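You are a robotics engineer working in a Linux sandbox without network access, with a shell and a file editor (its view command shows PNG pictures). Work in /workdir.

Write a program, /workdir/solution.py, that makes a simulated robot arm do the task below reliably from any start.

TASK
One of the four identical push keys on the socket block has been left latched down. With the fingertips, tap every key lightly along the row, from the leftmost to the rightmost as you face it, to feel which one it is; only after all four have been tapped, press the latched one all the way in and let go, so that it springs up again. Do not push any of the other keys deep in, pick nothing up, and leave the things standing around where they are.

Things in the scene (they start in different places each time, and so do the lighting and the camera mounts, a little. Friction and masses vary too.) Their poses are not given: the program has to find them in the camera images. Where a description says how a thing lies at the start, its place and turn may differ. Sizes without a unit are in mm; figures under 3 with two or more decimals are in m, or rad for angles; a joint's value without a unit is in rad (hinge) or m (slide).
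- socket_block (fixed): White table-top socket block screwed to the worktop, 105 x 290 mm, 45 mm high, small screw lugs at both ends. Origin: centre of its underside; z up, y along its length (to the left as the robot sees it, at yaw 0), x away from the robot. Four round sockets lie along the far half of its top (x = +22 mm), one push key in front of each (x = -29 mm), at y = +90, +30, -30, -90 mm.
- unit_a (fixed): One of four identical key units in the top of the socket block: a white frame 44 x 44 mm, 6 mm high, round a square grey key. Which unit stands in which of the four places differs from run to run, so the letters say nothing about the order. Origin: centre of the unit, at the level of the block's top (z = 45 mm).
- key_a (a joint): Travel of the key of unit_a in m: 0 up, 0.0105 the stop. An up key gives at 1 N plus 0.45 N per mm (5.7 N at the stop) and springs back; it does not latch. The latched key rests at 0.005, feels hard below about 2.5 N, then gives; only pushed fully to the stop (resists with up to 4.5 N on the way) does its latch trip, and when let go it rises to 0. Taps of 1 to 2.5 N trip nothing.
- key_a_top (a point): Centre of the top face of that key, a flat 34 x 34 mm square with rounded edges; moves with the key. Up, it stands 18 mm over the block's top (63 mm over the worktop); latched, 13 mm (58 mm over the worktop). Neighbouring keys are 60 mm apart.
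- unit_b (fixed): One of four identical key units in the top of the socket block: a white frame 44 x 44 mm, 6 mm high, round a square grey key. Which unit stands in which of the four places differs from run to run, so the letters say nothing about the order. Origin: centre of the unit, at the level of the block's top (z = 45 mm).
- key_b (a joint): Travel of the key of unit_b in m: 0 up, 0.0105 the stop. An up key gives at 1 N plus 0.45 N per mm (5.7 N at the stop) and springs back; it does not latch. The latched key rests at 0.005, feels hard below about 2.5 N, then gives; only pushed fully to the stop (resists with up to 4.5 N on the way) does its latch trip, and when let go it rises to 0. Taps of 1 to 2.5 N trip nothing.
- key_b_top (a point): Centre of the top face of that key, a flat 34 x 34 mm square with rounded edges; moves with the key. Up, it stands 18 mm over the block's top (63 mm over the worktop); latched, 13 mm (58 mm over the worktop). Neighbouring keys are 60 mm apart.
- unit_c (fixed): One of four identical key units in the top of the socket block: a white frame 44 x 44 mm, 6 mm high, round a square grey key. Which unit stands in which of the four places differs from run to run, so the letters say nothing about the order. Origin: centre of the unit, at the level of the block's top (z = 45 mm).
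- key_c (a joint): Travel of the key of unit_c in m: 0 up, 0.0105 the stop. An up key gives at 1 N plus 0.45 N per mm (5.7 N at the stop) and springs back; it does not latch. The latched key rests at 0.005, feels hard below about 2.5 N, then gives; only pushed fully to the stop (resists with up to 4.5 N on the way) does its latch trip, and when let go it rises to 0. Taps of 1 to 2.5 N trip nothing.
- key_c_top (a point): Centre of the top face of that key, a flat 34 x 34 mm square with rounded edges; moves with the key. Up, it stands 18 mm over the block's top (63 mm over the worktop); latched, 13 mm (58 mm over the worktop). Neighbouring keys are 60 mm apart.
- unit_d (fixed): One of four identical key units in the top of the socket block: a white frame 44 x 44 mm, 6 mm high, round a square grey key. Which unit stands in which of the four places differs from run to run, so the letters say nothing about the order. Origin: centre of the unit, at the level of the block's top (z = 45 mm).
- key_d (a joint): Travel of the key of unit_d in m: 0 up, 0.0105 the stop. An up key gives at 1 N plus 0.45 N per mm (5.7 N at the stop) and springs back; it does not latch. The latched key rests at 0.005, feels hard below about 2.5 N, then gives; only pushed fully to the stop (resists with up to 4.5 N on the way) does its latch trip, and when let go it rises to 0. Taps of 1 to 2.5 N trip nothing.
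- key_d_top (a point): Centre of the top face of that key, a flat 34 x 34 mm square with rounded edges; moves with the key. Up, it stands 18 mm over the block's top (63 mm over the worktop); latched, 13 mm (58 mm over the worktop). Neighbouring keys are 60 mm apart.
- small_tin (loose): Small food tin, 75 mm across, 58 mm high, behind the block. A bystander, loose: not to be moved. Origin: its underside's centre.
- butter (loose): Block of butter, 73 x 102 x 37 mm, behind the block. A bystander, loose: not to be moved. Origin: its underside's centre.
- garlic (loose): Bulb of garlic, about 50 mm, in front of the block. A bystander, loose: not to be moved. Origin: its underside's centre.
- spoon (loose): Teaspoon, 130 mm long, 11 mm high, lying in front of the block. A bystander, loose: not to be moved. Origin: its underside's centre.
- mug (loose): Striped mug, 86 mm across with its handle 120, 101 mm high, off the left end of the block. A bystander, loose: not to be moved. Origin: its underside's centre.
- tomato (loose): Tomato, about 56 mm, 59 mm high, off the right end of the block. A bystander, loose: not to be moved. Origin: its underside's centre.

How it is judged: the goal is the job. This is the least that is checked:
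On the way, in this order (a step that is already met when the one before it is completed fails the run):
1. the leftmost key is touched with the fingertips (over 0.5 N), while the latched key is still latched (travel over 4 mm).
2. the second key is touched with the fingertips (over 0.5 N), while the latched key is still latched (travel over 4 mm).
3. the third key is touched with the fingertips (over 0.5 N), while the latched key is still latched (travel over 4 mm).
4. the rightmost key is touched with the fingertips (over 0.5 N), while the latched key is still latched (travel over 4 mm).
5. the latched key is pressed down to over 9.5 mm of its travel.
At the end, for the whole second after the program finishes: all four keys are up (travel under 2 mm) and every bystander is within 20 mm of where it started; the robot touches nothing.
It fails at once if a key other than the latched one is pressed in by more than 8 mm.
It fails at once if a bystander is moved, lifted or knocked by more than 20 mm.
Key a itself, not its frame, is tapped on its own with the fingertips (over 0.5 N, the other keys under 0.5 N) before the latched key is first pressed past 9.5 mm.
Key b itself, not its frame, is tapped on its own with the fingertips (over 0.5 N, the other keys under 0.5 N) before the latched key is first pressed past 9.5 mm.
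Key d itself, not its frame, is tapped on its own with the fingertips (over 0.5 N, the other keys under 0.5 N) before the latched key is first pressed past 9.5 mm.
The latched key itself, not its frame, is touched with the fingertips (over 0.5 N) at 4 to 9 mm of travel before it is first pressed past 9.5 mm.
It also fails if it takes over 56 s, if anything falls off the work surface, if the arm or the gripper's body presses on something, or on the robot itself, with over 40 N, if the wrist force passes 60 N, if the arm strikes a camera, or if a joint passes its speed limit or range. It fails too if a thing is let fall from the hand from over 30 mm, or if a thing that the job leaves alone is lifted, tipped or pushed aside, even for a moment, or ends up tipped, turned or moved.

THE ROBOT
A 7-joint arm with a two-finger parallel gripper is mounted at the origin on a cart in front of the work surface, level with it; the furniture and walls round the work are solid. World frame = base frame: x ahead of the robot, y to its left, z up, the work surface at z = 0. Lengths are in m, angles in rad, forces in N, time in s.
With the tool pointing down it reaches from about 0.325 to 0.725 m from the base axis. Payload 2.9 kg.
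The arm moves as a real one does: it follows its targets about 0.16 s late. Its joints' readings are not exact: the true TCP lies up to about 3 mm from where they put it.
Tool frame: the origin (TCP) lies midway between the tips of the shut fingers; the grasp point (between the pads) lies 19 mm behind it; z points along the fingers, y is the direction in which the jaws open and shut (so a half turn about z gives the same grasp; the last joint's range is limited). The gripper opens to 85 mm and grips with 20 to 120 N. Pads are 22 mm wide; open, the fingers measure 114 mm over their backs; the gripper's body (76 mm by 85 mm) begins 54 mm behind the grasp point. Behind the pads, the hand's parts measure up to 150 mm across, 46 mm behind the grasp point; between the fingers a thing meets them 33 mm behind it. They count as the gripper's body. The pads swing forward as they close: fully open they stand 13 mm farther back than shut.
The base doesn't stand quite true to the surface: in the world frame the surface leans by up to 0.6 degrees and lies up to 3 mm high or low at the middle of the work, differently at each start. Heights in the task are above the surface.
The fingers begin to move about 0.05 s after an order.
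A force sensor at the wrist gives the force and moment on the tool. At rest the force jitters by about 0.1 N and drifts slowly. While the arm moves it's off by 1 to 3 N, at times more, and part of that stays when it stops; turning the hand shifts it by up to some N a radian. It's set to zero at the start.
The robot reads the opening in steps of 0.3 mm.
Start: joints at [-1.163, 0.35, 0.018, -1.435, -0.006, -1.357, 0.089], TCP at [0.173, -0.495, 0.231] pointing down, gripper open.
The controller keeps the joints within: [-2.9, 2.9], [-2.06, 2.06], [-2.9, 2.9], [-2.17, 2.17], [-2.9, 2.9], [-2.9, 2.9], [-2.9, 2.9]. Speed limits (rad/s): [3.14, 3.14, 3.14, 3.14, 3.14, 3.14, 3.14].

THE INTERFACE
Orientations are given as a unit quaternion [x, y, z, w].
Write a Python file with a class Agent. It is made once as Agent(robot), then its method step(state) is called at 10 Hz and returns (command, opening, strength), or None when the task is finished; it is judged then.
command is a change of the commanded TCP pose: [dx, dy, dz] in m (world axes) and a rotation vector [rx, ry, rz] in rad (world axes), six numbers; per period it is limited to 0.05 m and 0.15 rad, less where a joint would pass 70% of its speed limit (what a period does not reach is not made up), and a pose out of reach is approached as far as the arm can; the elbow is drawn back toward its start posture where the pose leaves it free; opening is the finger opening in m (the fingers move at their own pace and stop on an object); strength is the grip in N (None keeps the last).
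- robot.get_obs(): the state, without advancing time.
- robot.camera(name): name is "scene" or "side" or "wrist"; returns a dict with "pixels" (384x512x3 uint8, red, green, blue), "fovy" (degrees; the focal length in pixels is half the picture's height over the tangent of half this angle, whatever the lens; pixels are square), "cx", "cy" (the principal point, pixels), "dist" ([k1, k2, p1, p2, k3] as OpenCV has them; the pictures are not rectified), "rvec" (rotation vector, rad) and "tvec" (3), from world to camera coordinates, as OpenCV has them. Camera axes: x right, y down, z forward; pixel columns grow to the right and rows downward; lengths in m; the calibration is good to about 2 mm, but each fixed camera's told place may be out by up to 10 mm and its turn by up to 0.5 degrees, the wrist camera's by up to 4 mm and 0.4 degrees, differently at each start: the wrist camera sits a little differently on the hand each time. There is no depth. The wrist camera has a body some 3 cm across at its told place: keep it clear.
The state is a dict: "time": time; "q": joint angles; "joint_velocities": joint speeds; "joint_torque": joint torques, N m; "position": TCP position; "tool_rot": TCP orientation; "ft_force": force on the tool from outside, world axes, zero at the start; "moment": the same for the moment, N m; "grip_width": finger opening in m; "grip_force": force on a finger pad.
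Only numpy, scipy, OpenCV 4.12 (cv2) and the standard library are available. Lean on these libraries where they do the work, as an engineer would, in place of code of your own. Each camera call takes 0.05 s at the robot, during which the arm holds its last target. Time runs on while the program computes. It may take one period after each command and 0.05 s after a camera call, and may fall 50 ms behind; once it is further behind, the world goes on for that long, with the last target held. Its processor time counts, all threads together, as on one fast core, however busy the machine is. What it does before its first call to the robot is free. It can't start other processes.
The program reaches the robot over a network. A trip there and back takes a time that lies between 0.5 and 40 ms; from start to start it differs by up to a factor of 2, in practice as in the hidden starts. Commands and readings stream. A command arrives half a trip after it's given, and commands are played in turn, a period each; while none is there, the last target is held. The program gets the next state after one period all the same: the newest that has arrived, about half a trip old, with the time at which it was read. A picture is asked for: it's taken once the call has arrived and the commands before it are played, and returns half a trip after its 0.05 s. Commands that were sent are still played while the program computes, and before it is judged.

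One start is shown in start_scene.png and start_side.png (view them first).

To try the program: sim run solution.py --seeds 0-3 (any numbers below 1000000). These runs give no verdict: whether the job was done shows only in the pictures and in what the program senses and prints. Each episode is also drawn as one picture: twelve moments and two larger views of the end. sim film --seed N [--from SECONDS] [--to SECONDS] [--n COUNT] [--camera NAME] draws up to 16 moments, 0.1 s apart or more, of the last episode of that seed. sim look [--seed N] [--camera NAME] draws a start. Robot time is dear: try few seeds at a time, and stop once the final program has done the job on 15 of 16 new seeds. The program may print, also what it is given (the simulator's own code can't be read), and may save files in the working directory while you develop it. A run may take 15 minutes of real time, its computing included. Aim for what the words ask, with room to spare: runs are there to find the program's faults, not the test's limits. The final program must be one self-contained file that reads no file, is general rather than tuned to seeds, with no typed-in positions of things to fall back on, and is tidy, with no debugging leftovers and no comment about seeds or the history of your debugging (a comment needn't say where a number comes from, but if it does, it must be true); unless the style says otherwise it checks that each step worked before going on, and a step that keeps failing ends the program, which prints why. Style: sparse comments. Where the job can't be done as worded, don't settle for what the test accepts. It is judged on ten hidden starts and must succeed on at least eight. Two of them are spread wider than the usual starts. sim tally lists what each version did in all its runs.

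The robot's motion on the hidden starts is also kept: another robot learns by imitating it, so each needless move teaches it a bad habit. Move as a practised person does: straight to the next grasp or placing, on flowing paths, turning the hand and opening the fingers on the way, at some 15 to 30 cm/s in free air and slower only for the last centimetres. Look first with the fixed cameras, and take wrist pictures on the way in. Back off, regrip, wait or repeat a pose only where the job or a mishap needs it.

View /workdir/start_scene.png

View /workdir/start_side.png

```bash
cd /workdir; ls -la; sim --help; sim run --help; sim look --help; sim film --help; nproc; python3 -V
```

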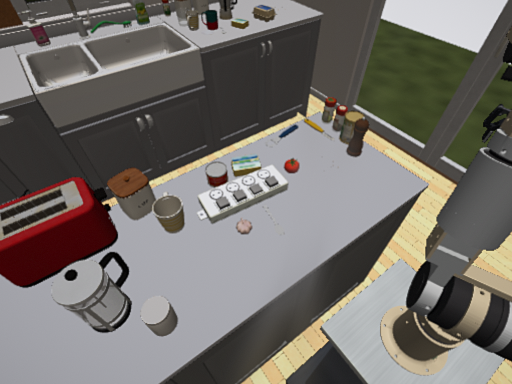

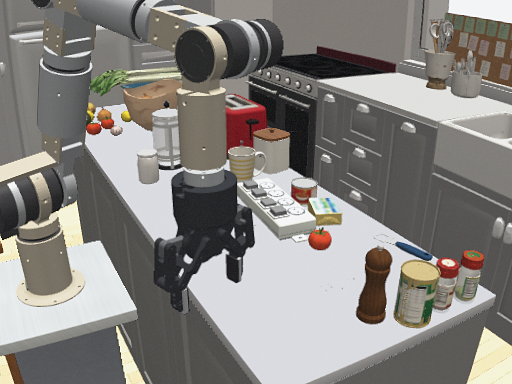

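```text
total 596
drwxr-xr-x  3 agent agent   4096 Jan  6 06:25 .
drwxr-xr-x 23 root  root    4096 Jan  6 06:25 ..
drwxr-xr-x  2 agent agent   4096 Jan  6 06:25 pics
-rw-r--r--  1 agent agent 273252 Jan  1  1970 start_scene.png
-rw-r--r--  1 agent agent 320254 Jan  1  1970 start_side.png
usage: sim [-h] {run,look,film,tally} ...

positional arguments:
  {run,look,film,tally}

options:
  -h, --help            show this help message and exit
usage: sim run [-h] [--seeds SEEDS] [--film] program

positional arguments:
  program

options:
  -h, --help     show this help message and exit
  --seeds SEEDS
  --film
usage: sim look [-h] [--seed SEED] [--camera CAMERA]

options:
  -h, --help       show this help message and exit
  --seed SEED
  --camera CAMERA
usage: sim film [-h] [--seed SEED] [--from START] [--to STOP] [--n N]
                [--camera CAMERA]

options:
  -h, --help       show this help message and exit
  --seed SEED
  --from START
  --to STOP
  --n N
  --camera CAMERA
4
Python 3.13.15
```

```bash
cd /workdir; for s in 1 2 3; do sim look --seed $s; done; sim look --seed 1 --camera wrist; ls pics; sim tally
```

```text
picture: /workdir/pics/look_1.png
picture: /workdir/pics/look_2.png
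picture: /workdir/pics/look_3.png
picture: /workdir/pics/look_4.png
look_1.png
look_2.png
look_3.png
look_4.png
no runs yet
```

View /workdir/pics/look_1.png

View /workdir/pics/look_2.png

View /workdir/pics/look_3.png

View /workdir/pics/look_4.png

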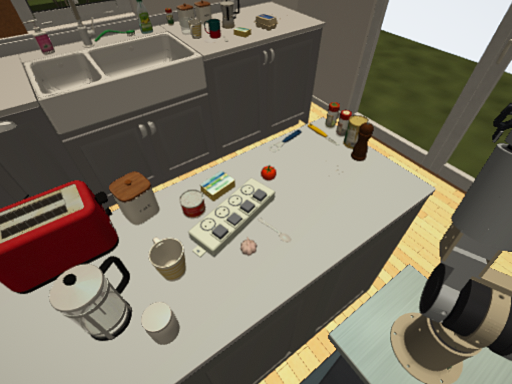

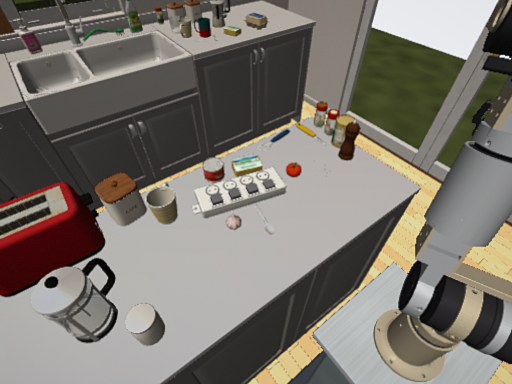

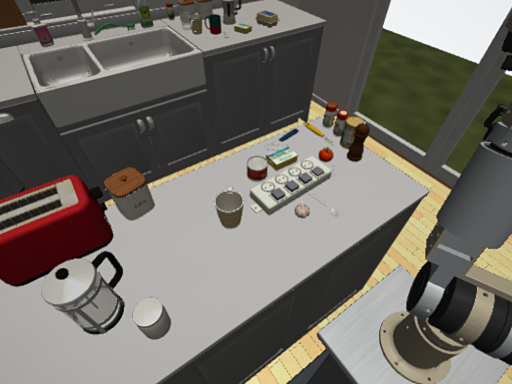

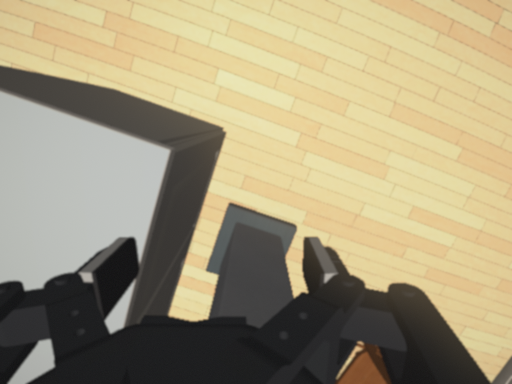

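```bash
cd /workdir; mkdir -p data; cat > cap.py <<'E'
import pickle, glob, numpy as np
class Agent:
    def __init__(s, robot): s.r=robot
    def step(s, st):
        d={n:s.r.camera(n) for n in ("scene","side","wrist")}
        d['st']=st
        k=len(glob.glob('/workdir/data/cap*.pkl'))
        pickle.dump(d,open(f'/workdir/data/cap{k}.pkl','wb'))
        if k==0:
            print(st)
            for n in ("scene","side","wrist"): print(n,{a:b for a,b in d[n].items() if a!='pixels'})
        return None
E
sim run cap.py --seeds 0-7; ls data
```

```text
seed 0: ran (1.45 s)
  peaks (forces smoothed over 0.04 s; joint_speed as a share of its limit): {'wrist_N': 0.01, 'joint_speed': 0.0}
seed 1: ran (1.45 s)
  peaks (forces smoothed over 0.04 s; joint_speed as a share of its limit): {'wrist_N': 0.14, 'joint_speed': 0.01}
seed 2: ran (1.45 s)
  peaks (forces smoothed over 0.04 s; joint_speed as a share of its limit): {'wrist_N': 0.07, 'joint_speed': 0.0}
  printed:
    {'time': 0.0, 'q': array([-1.15893776,  0.34981031,  0.02226712, -1.43475441, -0.00621831,
           -1.35669714,  0.09066094]), 'joint_velocities': array([-1.32988079e-03, -5.52199937e-04, -6.10158127e-04,  2.76927955e-04,
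           -3.67448769e-05,  6.07297602e-04,  1.30969638e-04]), 'joint_torque': array([-5.04569579e-01, -3.48477045e+01, -1.55335195e+00,  1.72857068e+01,
           -2.10795846e+00,  2.06483248e-02, -2.60193666e-03]), 'position': array([ 0.17771635, -0.49443527,  0.23100767]), 'tool_rot': array([ 8.17540905e-01, -5.75869969e-01,  5.68583302e-04, -5.69033586e-04]), 'ft_force': array([0., 0., 0.]), 'moment': array([ 0.00130186,  0.00679189, -0.00369912]), 'grip_force': 0.0, 'grip_width': 0.085536}
    scene {'fovy': 67.16936670610244, 'cx': 257.0463153299672, 'cy': 192.01453255078945, 'dist': array([0.00990531, 0.        , 0.        , 0.        , 0.        ]), 'rvec': array([ 1.19035556, -2.37553973,  0.91034193]), 'tvec': array([0.35547163, 0.34140064, 0.67875578])}
    side {'fovy': 41.0046044824069, 'cx': 253.72962553903216, 'cy': 199.25750821451518, 'dist': array([-0.20925775,  0.        ,  0.        ,  0.        ,  0.        ]), 'rvec': array([ 1.93095097, -0.5261793 ,  0.31722529]), 'tvec': array([-0.45711045,  0.2238657 ,  1.0586607 ])}
    wrist {'fovy': 69.59838074297797, 'cx': 254.75467280947996, 'cy': 192.2226131165659, 'dist': array([-0.05481167,  0.        ,  0.        ,  0.        ,  0.        ]), 'rvec': array([-0.52308123,  3.02767241,  0.39881849]), 'tvec': array([-0.01446587,  0.47516108,  0.51284516])}
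seed 3: ran (1.45 s)
  peaks (forces smoothed over 0.04 s; joint_speed as a share of its limit): {'wrist_N': 0.24, 'joint_speed': 0.0}
seed 4: ran (1.45 s)
  peaks (forces smoothed over 0.04 s; joint_speed as a share of its limit): {'wrist_N': 0.93, 'joint_speed': 0.0}
seed 5: ran (1.45 s)
  peaks (forces smoothed over 0.04 s; joint_speed as a share of its limit): {'wrist_N': 0.14, 'joint_speed': 0.01}
seed 6: ran (1.46 s)
  peaks (forces smoothed over 0.04 s; joint_speed as a share of its limit): {'wrist_N': 0.16, 'joint_speed': 0.01}
seed 7: ran (1.46 s)
  peaks (forces smoothed over 0.04 s; joint_speed as a share of its limit): {'wrist_N': 0.23, 'joint_speed': 0.0}
8 run
cap0.pkl
cap1.pkl
cap2.pkl
cap3.pkl
cap4.pkl
cap5.pkl
cap6.pkl
cap7.pkl
```

```bash
cd /workdir; cat > v.py <<'E'
import pickle,cv2,numpy as np
from scipy.spatial.transform import Rotation as R
np.set_printoptions(precision=4,suppress=True)
def K(c):
    f=192/np.tan(np.radians(c['fovy'])/2); return np.array([[f,0,c['cx']],[0,f,c['cy']],[0,0,1]])
rows=[]
for k in range(8):
    d=pickle.load(open(f'data/cap{k}.pkl','rb'))
    ims=[]
    for n in('scene','side','wrist'):
        c=d[n];Rc=R.from_rotvec(c['rvec']);p=-Rc.inv().apply(c['tvec'])
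        if n=='wrist':
            T=R.from_quat(d['st']['tool_rot']); print(k,'wrist in tool',T.inv().apply(p-d['st']['position']),(T.inv()*Rc.inv()).as_matrix().T.ravel(),c['fovy'])
            if k==0: print(T.as_matrix())
            continue
        print(k,n,p,c['fovy'],c['dist'][0])
        xs=np.arange(0.85,0.3,-0.0015);ys=np.arange(0.4,-0.4,-0.0015)
        X,Y=np.meshgrid(xs,ys,indexing='ij');P=np.stack([X,Y,0*X+0.06],-1).reshape(-1,3)
        uv=cv2.projectPoints(P,c['rvec'],c['tvec'],K(c),c['dist'])[0].reshape(*X.shape,2).astype('f4')
        ims.append(cv2.remap(c['pixels'],uv,None,cv2.INTER_CUBIC))
    rows.append(np.hstack(ims))
cv2.imwrite('a.png',np.vstack([np.hstack(rows[i:i+2]) for i in range(0,8,2)])[...,::-1])
E
python3 v.py
```

View /workdir/a.png

```text
0 scene [0.0447 0.401  0.7354] 67.16936670610244 0.009905310867764546
0 side [-0.0294 -0.9944  0.6247] 41.0046044824069 -0.2092577532197382
0 wrist in tool [ 0.0663  0.0164 -0.1414] [-0.0015  1.     -0.0004 -0.9659 -0.0015 -0.259  -0.259   0.      0.9659] 69.59838074297797
[[ 0.3367 -0.9416  0.0016]
 [-0.9416 -0.3367  0.0003]
 [ 0.0003 -0.0016 -1.    ]]
1 scene [0.0495 0.4166 0.7327] 67.16936670610244 0.009905310867764546
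1 side [-0.0588 -0.9925  0.6195] 41.0046044824069 -0.2092577532197382
1 wrist in tool [ 0.0663  0.0164 -0.1414] [-0.0015  1.     -0.0005 -0.9659 -0.0016 -0.259  -0.259   0.0001  0.9659] 69.59838074297797
2 scene [0.0759 0.4232 0.7323] 67.16936670610244 0.009905310867764546
2 side [-0.0292 -0.9871  0.643 ] 41.0046044824069 -0.2092577532197382
2 wrist in tool [ 0.0663  0.0164 -0.1414] [-0.0015  1.     -0.0005 -0.9659 -0.0016 -0.259  -0.259   0.0001  0.9659] 69.59838074297797
3 scene [0.0521 0.3991 0.7345] 67.16936670610244 0.009905310867764546
3 side [-0.0521 -0.9954  0.611 ] 41.0046044824069 -0.2092577532197382
3 wrist in tool [ 0.0663  0.0164 -0.1414] [-0.0014  1.     -0.0005 -0.9659 -0.0015 -0.259  -0.259   0.0001  0.9659] 69.59838074297797
4 scene [0.059  0.4275 0.7331] 67.16936670610244 0.009905310867764546
4 side [-0.0246 -1.0025  0.615 ] 41.0046044824069 -0.2092577532197382
4 wrist in tool [ 0.0663  0.0164 -0.1414] [-0.0015  1.     -0.0005 -0.9659 -0.0015 -0.259  -0.259   0.0001  0.9659] 69.59838074297797
5 scene [0.0668 0.4303 0.7588] 67.16936670610244 0.009905310867764546
5 side [-0.0409 -0.9864  0.6473] 41.0046044824069 -0.2092577532197382
5 wrist in tool [ 0.0663  0.0164 -0.1414] [-0.0015  1.     -0.0005 -0.9659 -0.0015 -0.259  -0.259   0.0001  0.9659] 69.59838074297797
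6 scene [0.0759 0.4338 0.7618] 67.16936670610244 0.009905310867764546
6 side [-0.0466 -0.9952  0.6475] 41.0046044824069 -0.2092577532197382
6 wrist in tool [ 0.0663  0.0163 -0.1414] [-0.0014  1.     -0.0004 -0.9659 -0.0015 -0.259  -0.259   0.      0.9659] 69.59838074297797
7 scene [0.0343 0.4072 0.7275] 67.16936670610244 0.009905310867764546
7 side [-0.0546 -1.014   0.6   ] 41.0046044824069 -0.2092577532197382
7 wrist in tool [ 0.0663  0.0164 -0.1414] [-0.0015  1.     -0.0005 -0.9659 -0.0015 -0.259  -0.259   0.0001  0.9659] 69.59838074297797
```

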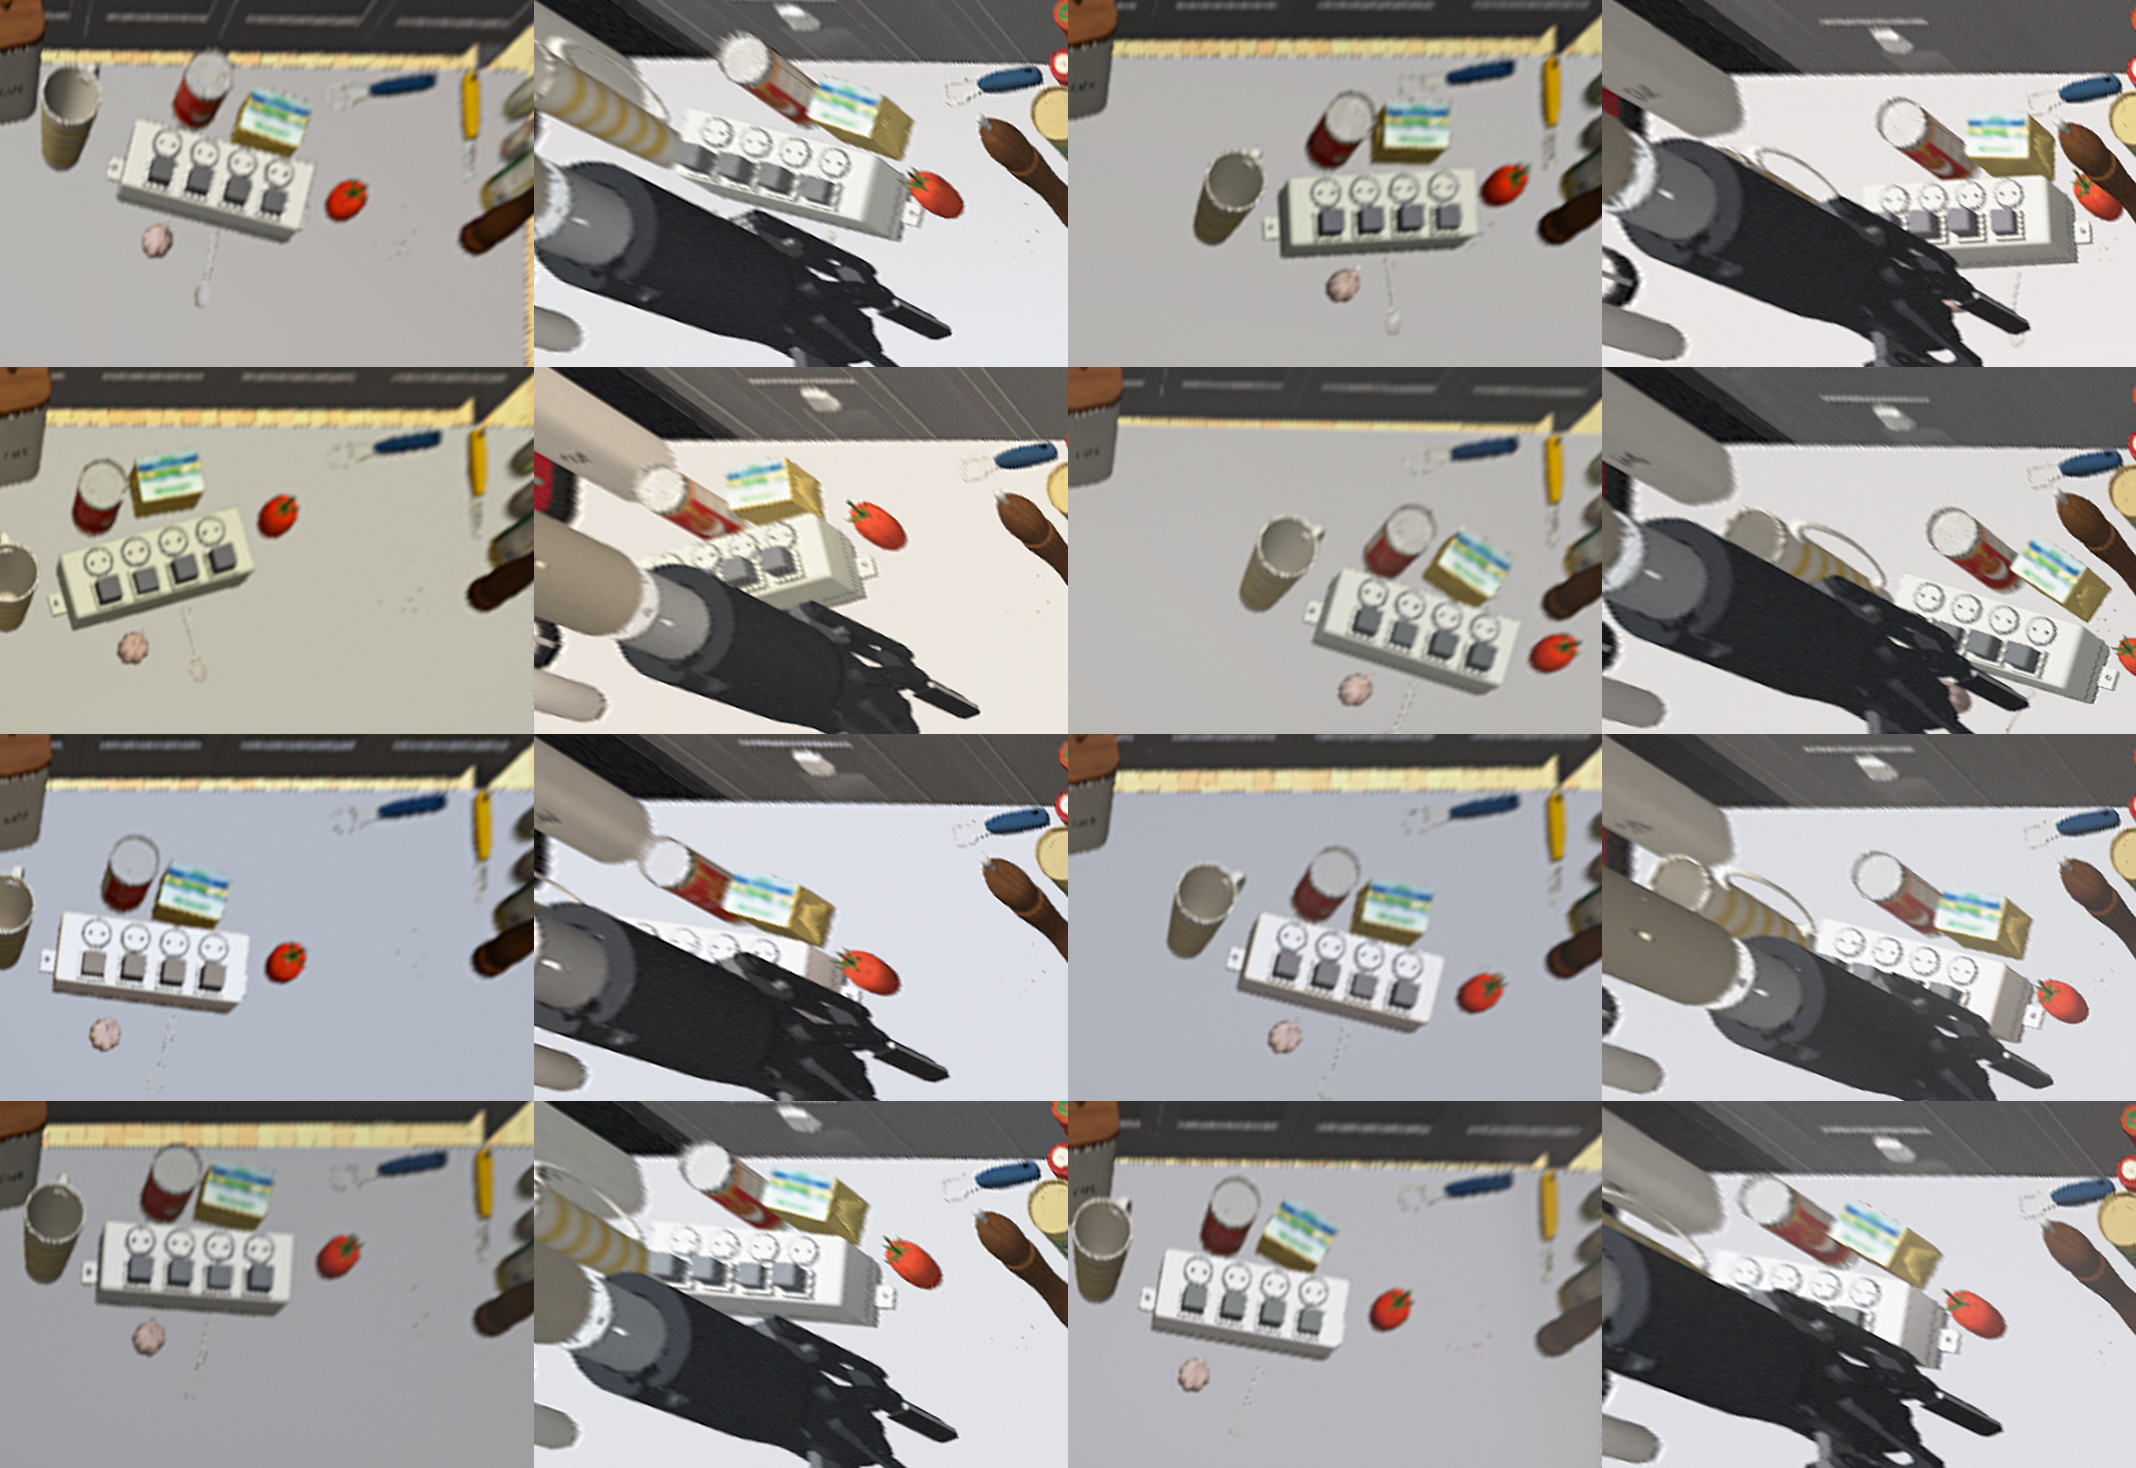

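```bash
cd /workdir; cat > vis.py <<'E'
import cv2
import numpy as np
from scipy.spatial.transform import Rotation

cv2.setNumThreads(1)
KEY_Y = np.array([0.09, 0.03, -0.03, -0.09])
KEY_SIZE = 0.034
KEY_MID_Z = 0.056


def top_view(cam, centre, yaw, half, res):
    height = cam["pixels"].shape[0]
    f = height / 2 / np.tan(np.radians(cam["fovy"]) / 2)
    k = np.array([[f, 0, cam["cx"]], [0, f, cam["cy"]], [0, 0, 1]])
    n = np.round(np.array(half) / res).astype(int)
    c, s = np.cos(yaw), np.sin(yaw)
    to_world = np.array([[-s * res, c * res, 0], [c * res, s * res, 0], [0, 0, 0]])
    to_world[:, 2] = np.array([*centre, KEY_MID_Z]) - to_world[:, :2] @ n[::-1]
    to_cam = cv2.Rodrigues(np.asarray(cam["rvec"], float))[0] @ to_world
    to_cam[:, 2] += cam["tvec"]
    u, v = cv2.initUndistortRectifyMap(k, np.asarray(cam["dist"]), np.eye(3), np.linalg.inv(to_cam),
                                       (2 * n[1] + 1, 2 * n[0] + 1), cv2.CV_32FC1)
    grey = cv2.cvtColor(cam["pixels"], cv2.COLOR_RGB2GRAY)
    return cv2.remap(grey, u, v, cv2.INTER_LINEAR), to_world[:2]

def row_template(res):
    x = np.arange(-round(0.03/res), round(0.03/res)+1)*res
    y = np.arange(-round(0.125/res), round(0.125/res)+1)*res
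    soft = lambda d: np.clip((KEY_SIZE/2+0.001 - np.abs(d))/0.005 + .5, 0, 1)
    return (255*(1 - np.outer(soft(x), soft(y[:,None]-KEY_Y).sum(1)))).astype(np.uint8)

def find_row(cam, res=0.004):
    t = row_template(res); out=[]
    for yaw in np.radians(np.arange(-60, 61, 3)):
        view, m = top_view(cam, (0.55, 0), yaw, (0.36, 0.56), res)
        sc = cv2.matchTemplate(view, t, cv2.TM_CCOEFF_NORMED)
        _, best, _, (c, r) = cv2.minMaxLoc(sc)
        out.append((best, m @ [c + t.shape[1]//2, r + t.shape[0]//2, 1], yaw))
    return sorted(out,key=lambda o:-o[0])
E
cat > t.py <<'E'
from vis import *
import pickle,time
for k in range(8):
    d=pickle.load(open(f'data/cap{k}.pkl','rb'))
    for n in ('scene','side'):
        t=time.time();o=find_row(d[n]);t=time.time()-t
        sec=[a for a in o if np.linalg.norm(a[1]-o[0][1])>.04]
        print(k,n,round(o[0][0],2),o[0][1].round(3),np.degrees(o[0][2]).round(),'second',round(sec[0][0],2),sec[0][1].round(2),round(t,3))
E
python3 t.py
```

```text
0 scene 0.81 [0.574 0.072] -15.0 second 0.52 [ 0.55 -0.4 ] 0.057
0 side 0.7 [0.593 0.067] -15.0 second 0.52 [ 0.56 -0.38] 0.046
1 scene 0.72 [ 0.522 -0.082] 3.0 second 0.47 [ 0.56 -0.41] 0.044
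1 side 0.5 [ 0.553 -0.399] -45.0 second 0.44 [ 0.61 -0.16] 0.044
2 scene 0.71 [0.543 0.151] 15.0 second 0.48 [ 0.56 -0.4 ] 0.046
2 side 0.52 [ 0.556 -0.396] -45.0 second 0.45 [0.63 0.08] 0.045
3 scene 0.81 [ 0.443 -0.134] -18.0 second 0.48 [ 0.45 -0.07] 0.042
3 side 0.53 [ 0.544 -0.396] -45.0 second 0.43 [ 0.71 -0.39] 0.04
4 scene 0.74 [0.5  0.17] -6.0 second 0.45 [ 0.56 -0.41] 0.044
4 side 0.53 [ 0.55 -0.39] -45.0 second 0.44 [ 0.63 -0.43] 0.043
5 scene 0.77 [ 0.484 -0.015] -15.0 second 0.45 [ 0.75 -0.23] 0.04
5 side 0.51 [ 0.555 -0.394] -48.0 second 0.44 [ 0.64 -0.44] 0.039
6 scene 0.71 [0.593 0.1  ] -6.0 second 0.46 [ 0.76 -0.23] 0.043
6 side 0.61 [0.594 0.108] -6.0 second 0.52 [ 0.57 -0.38] 0.043
7 scene 0.77 [0.541 0.123] -9.0 second 0.42 [ 0.56 -0.43] 0.041
7 side 0.52 [ 0.544 -0.39 ] -45.0 second 0.43 [ 0.64 -0.42] 0.039
```

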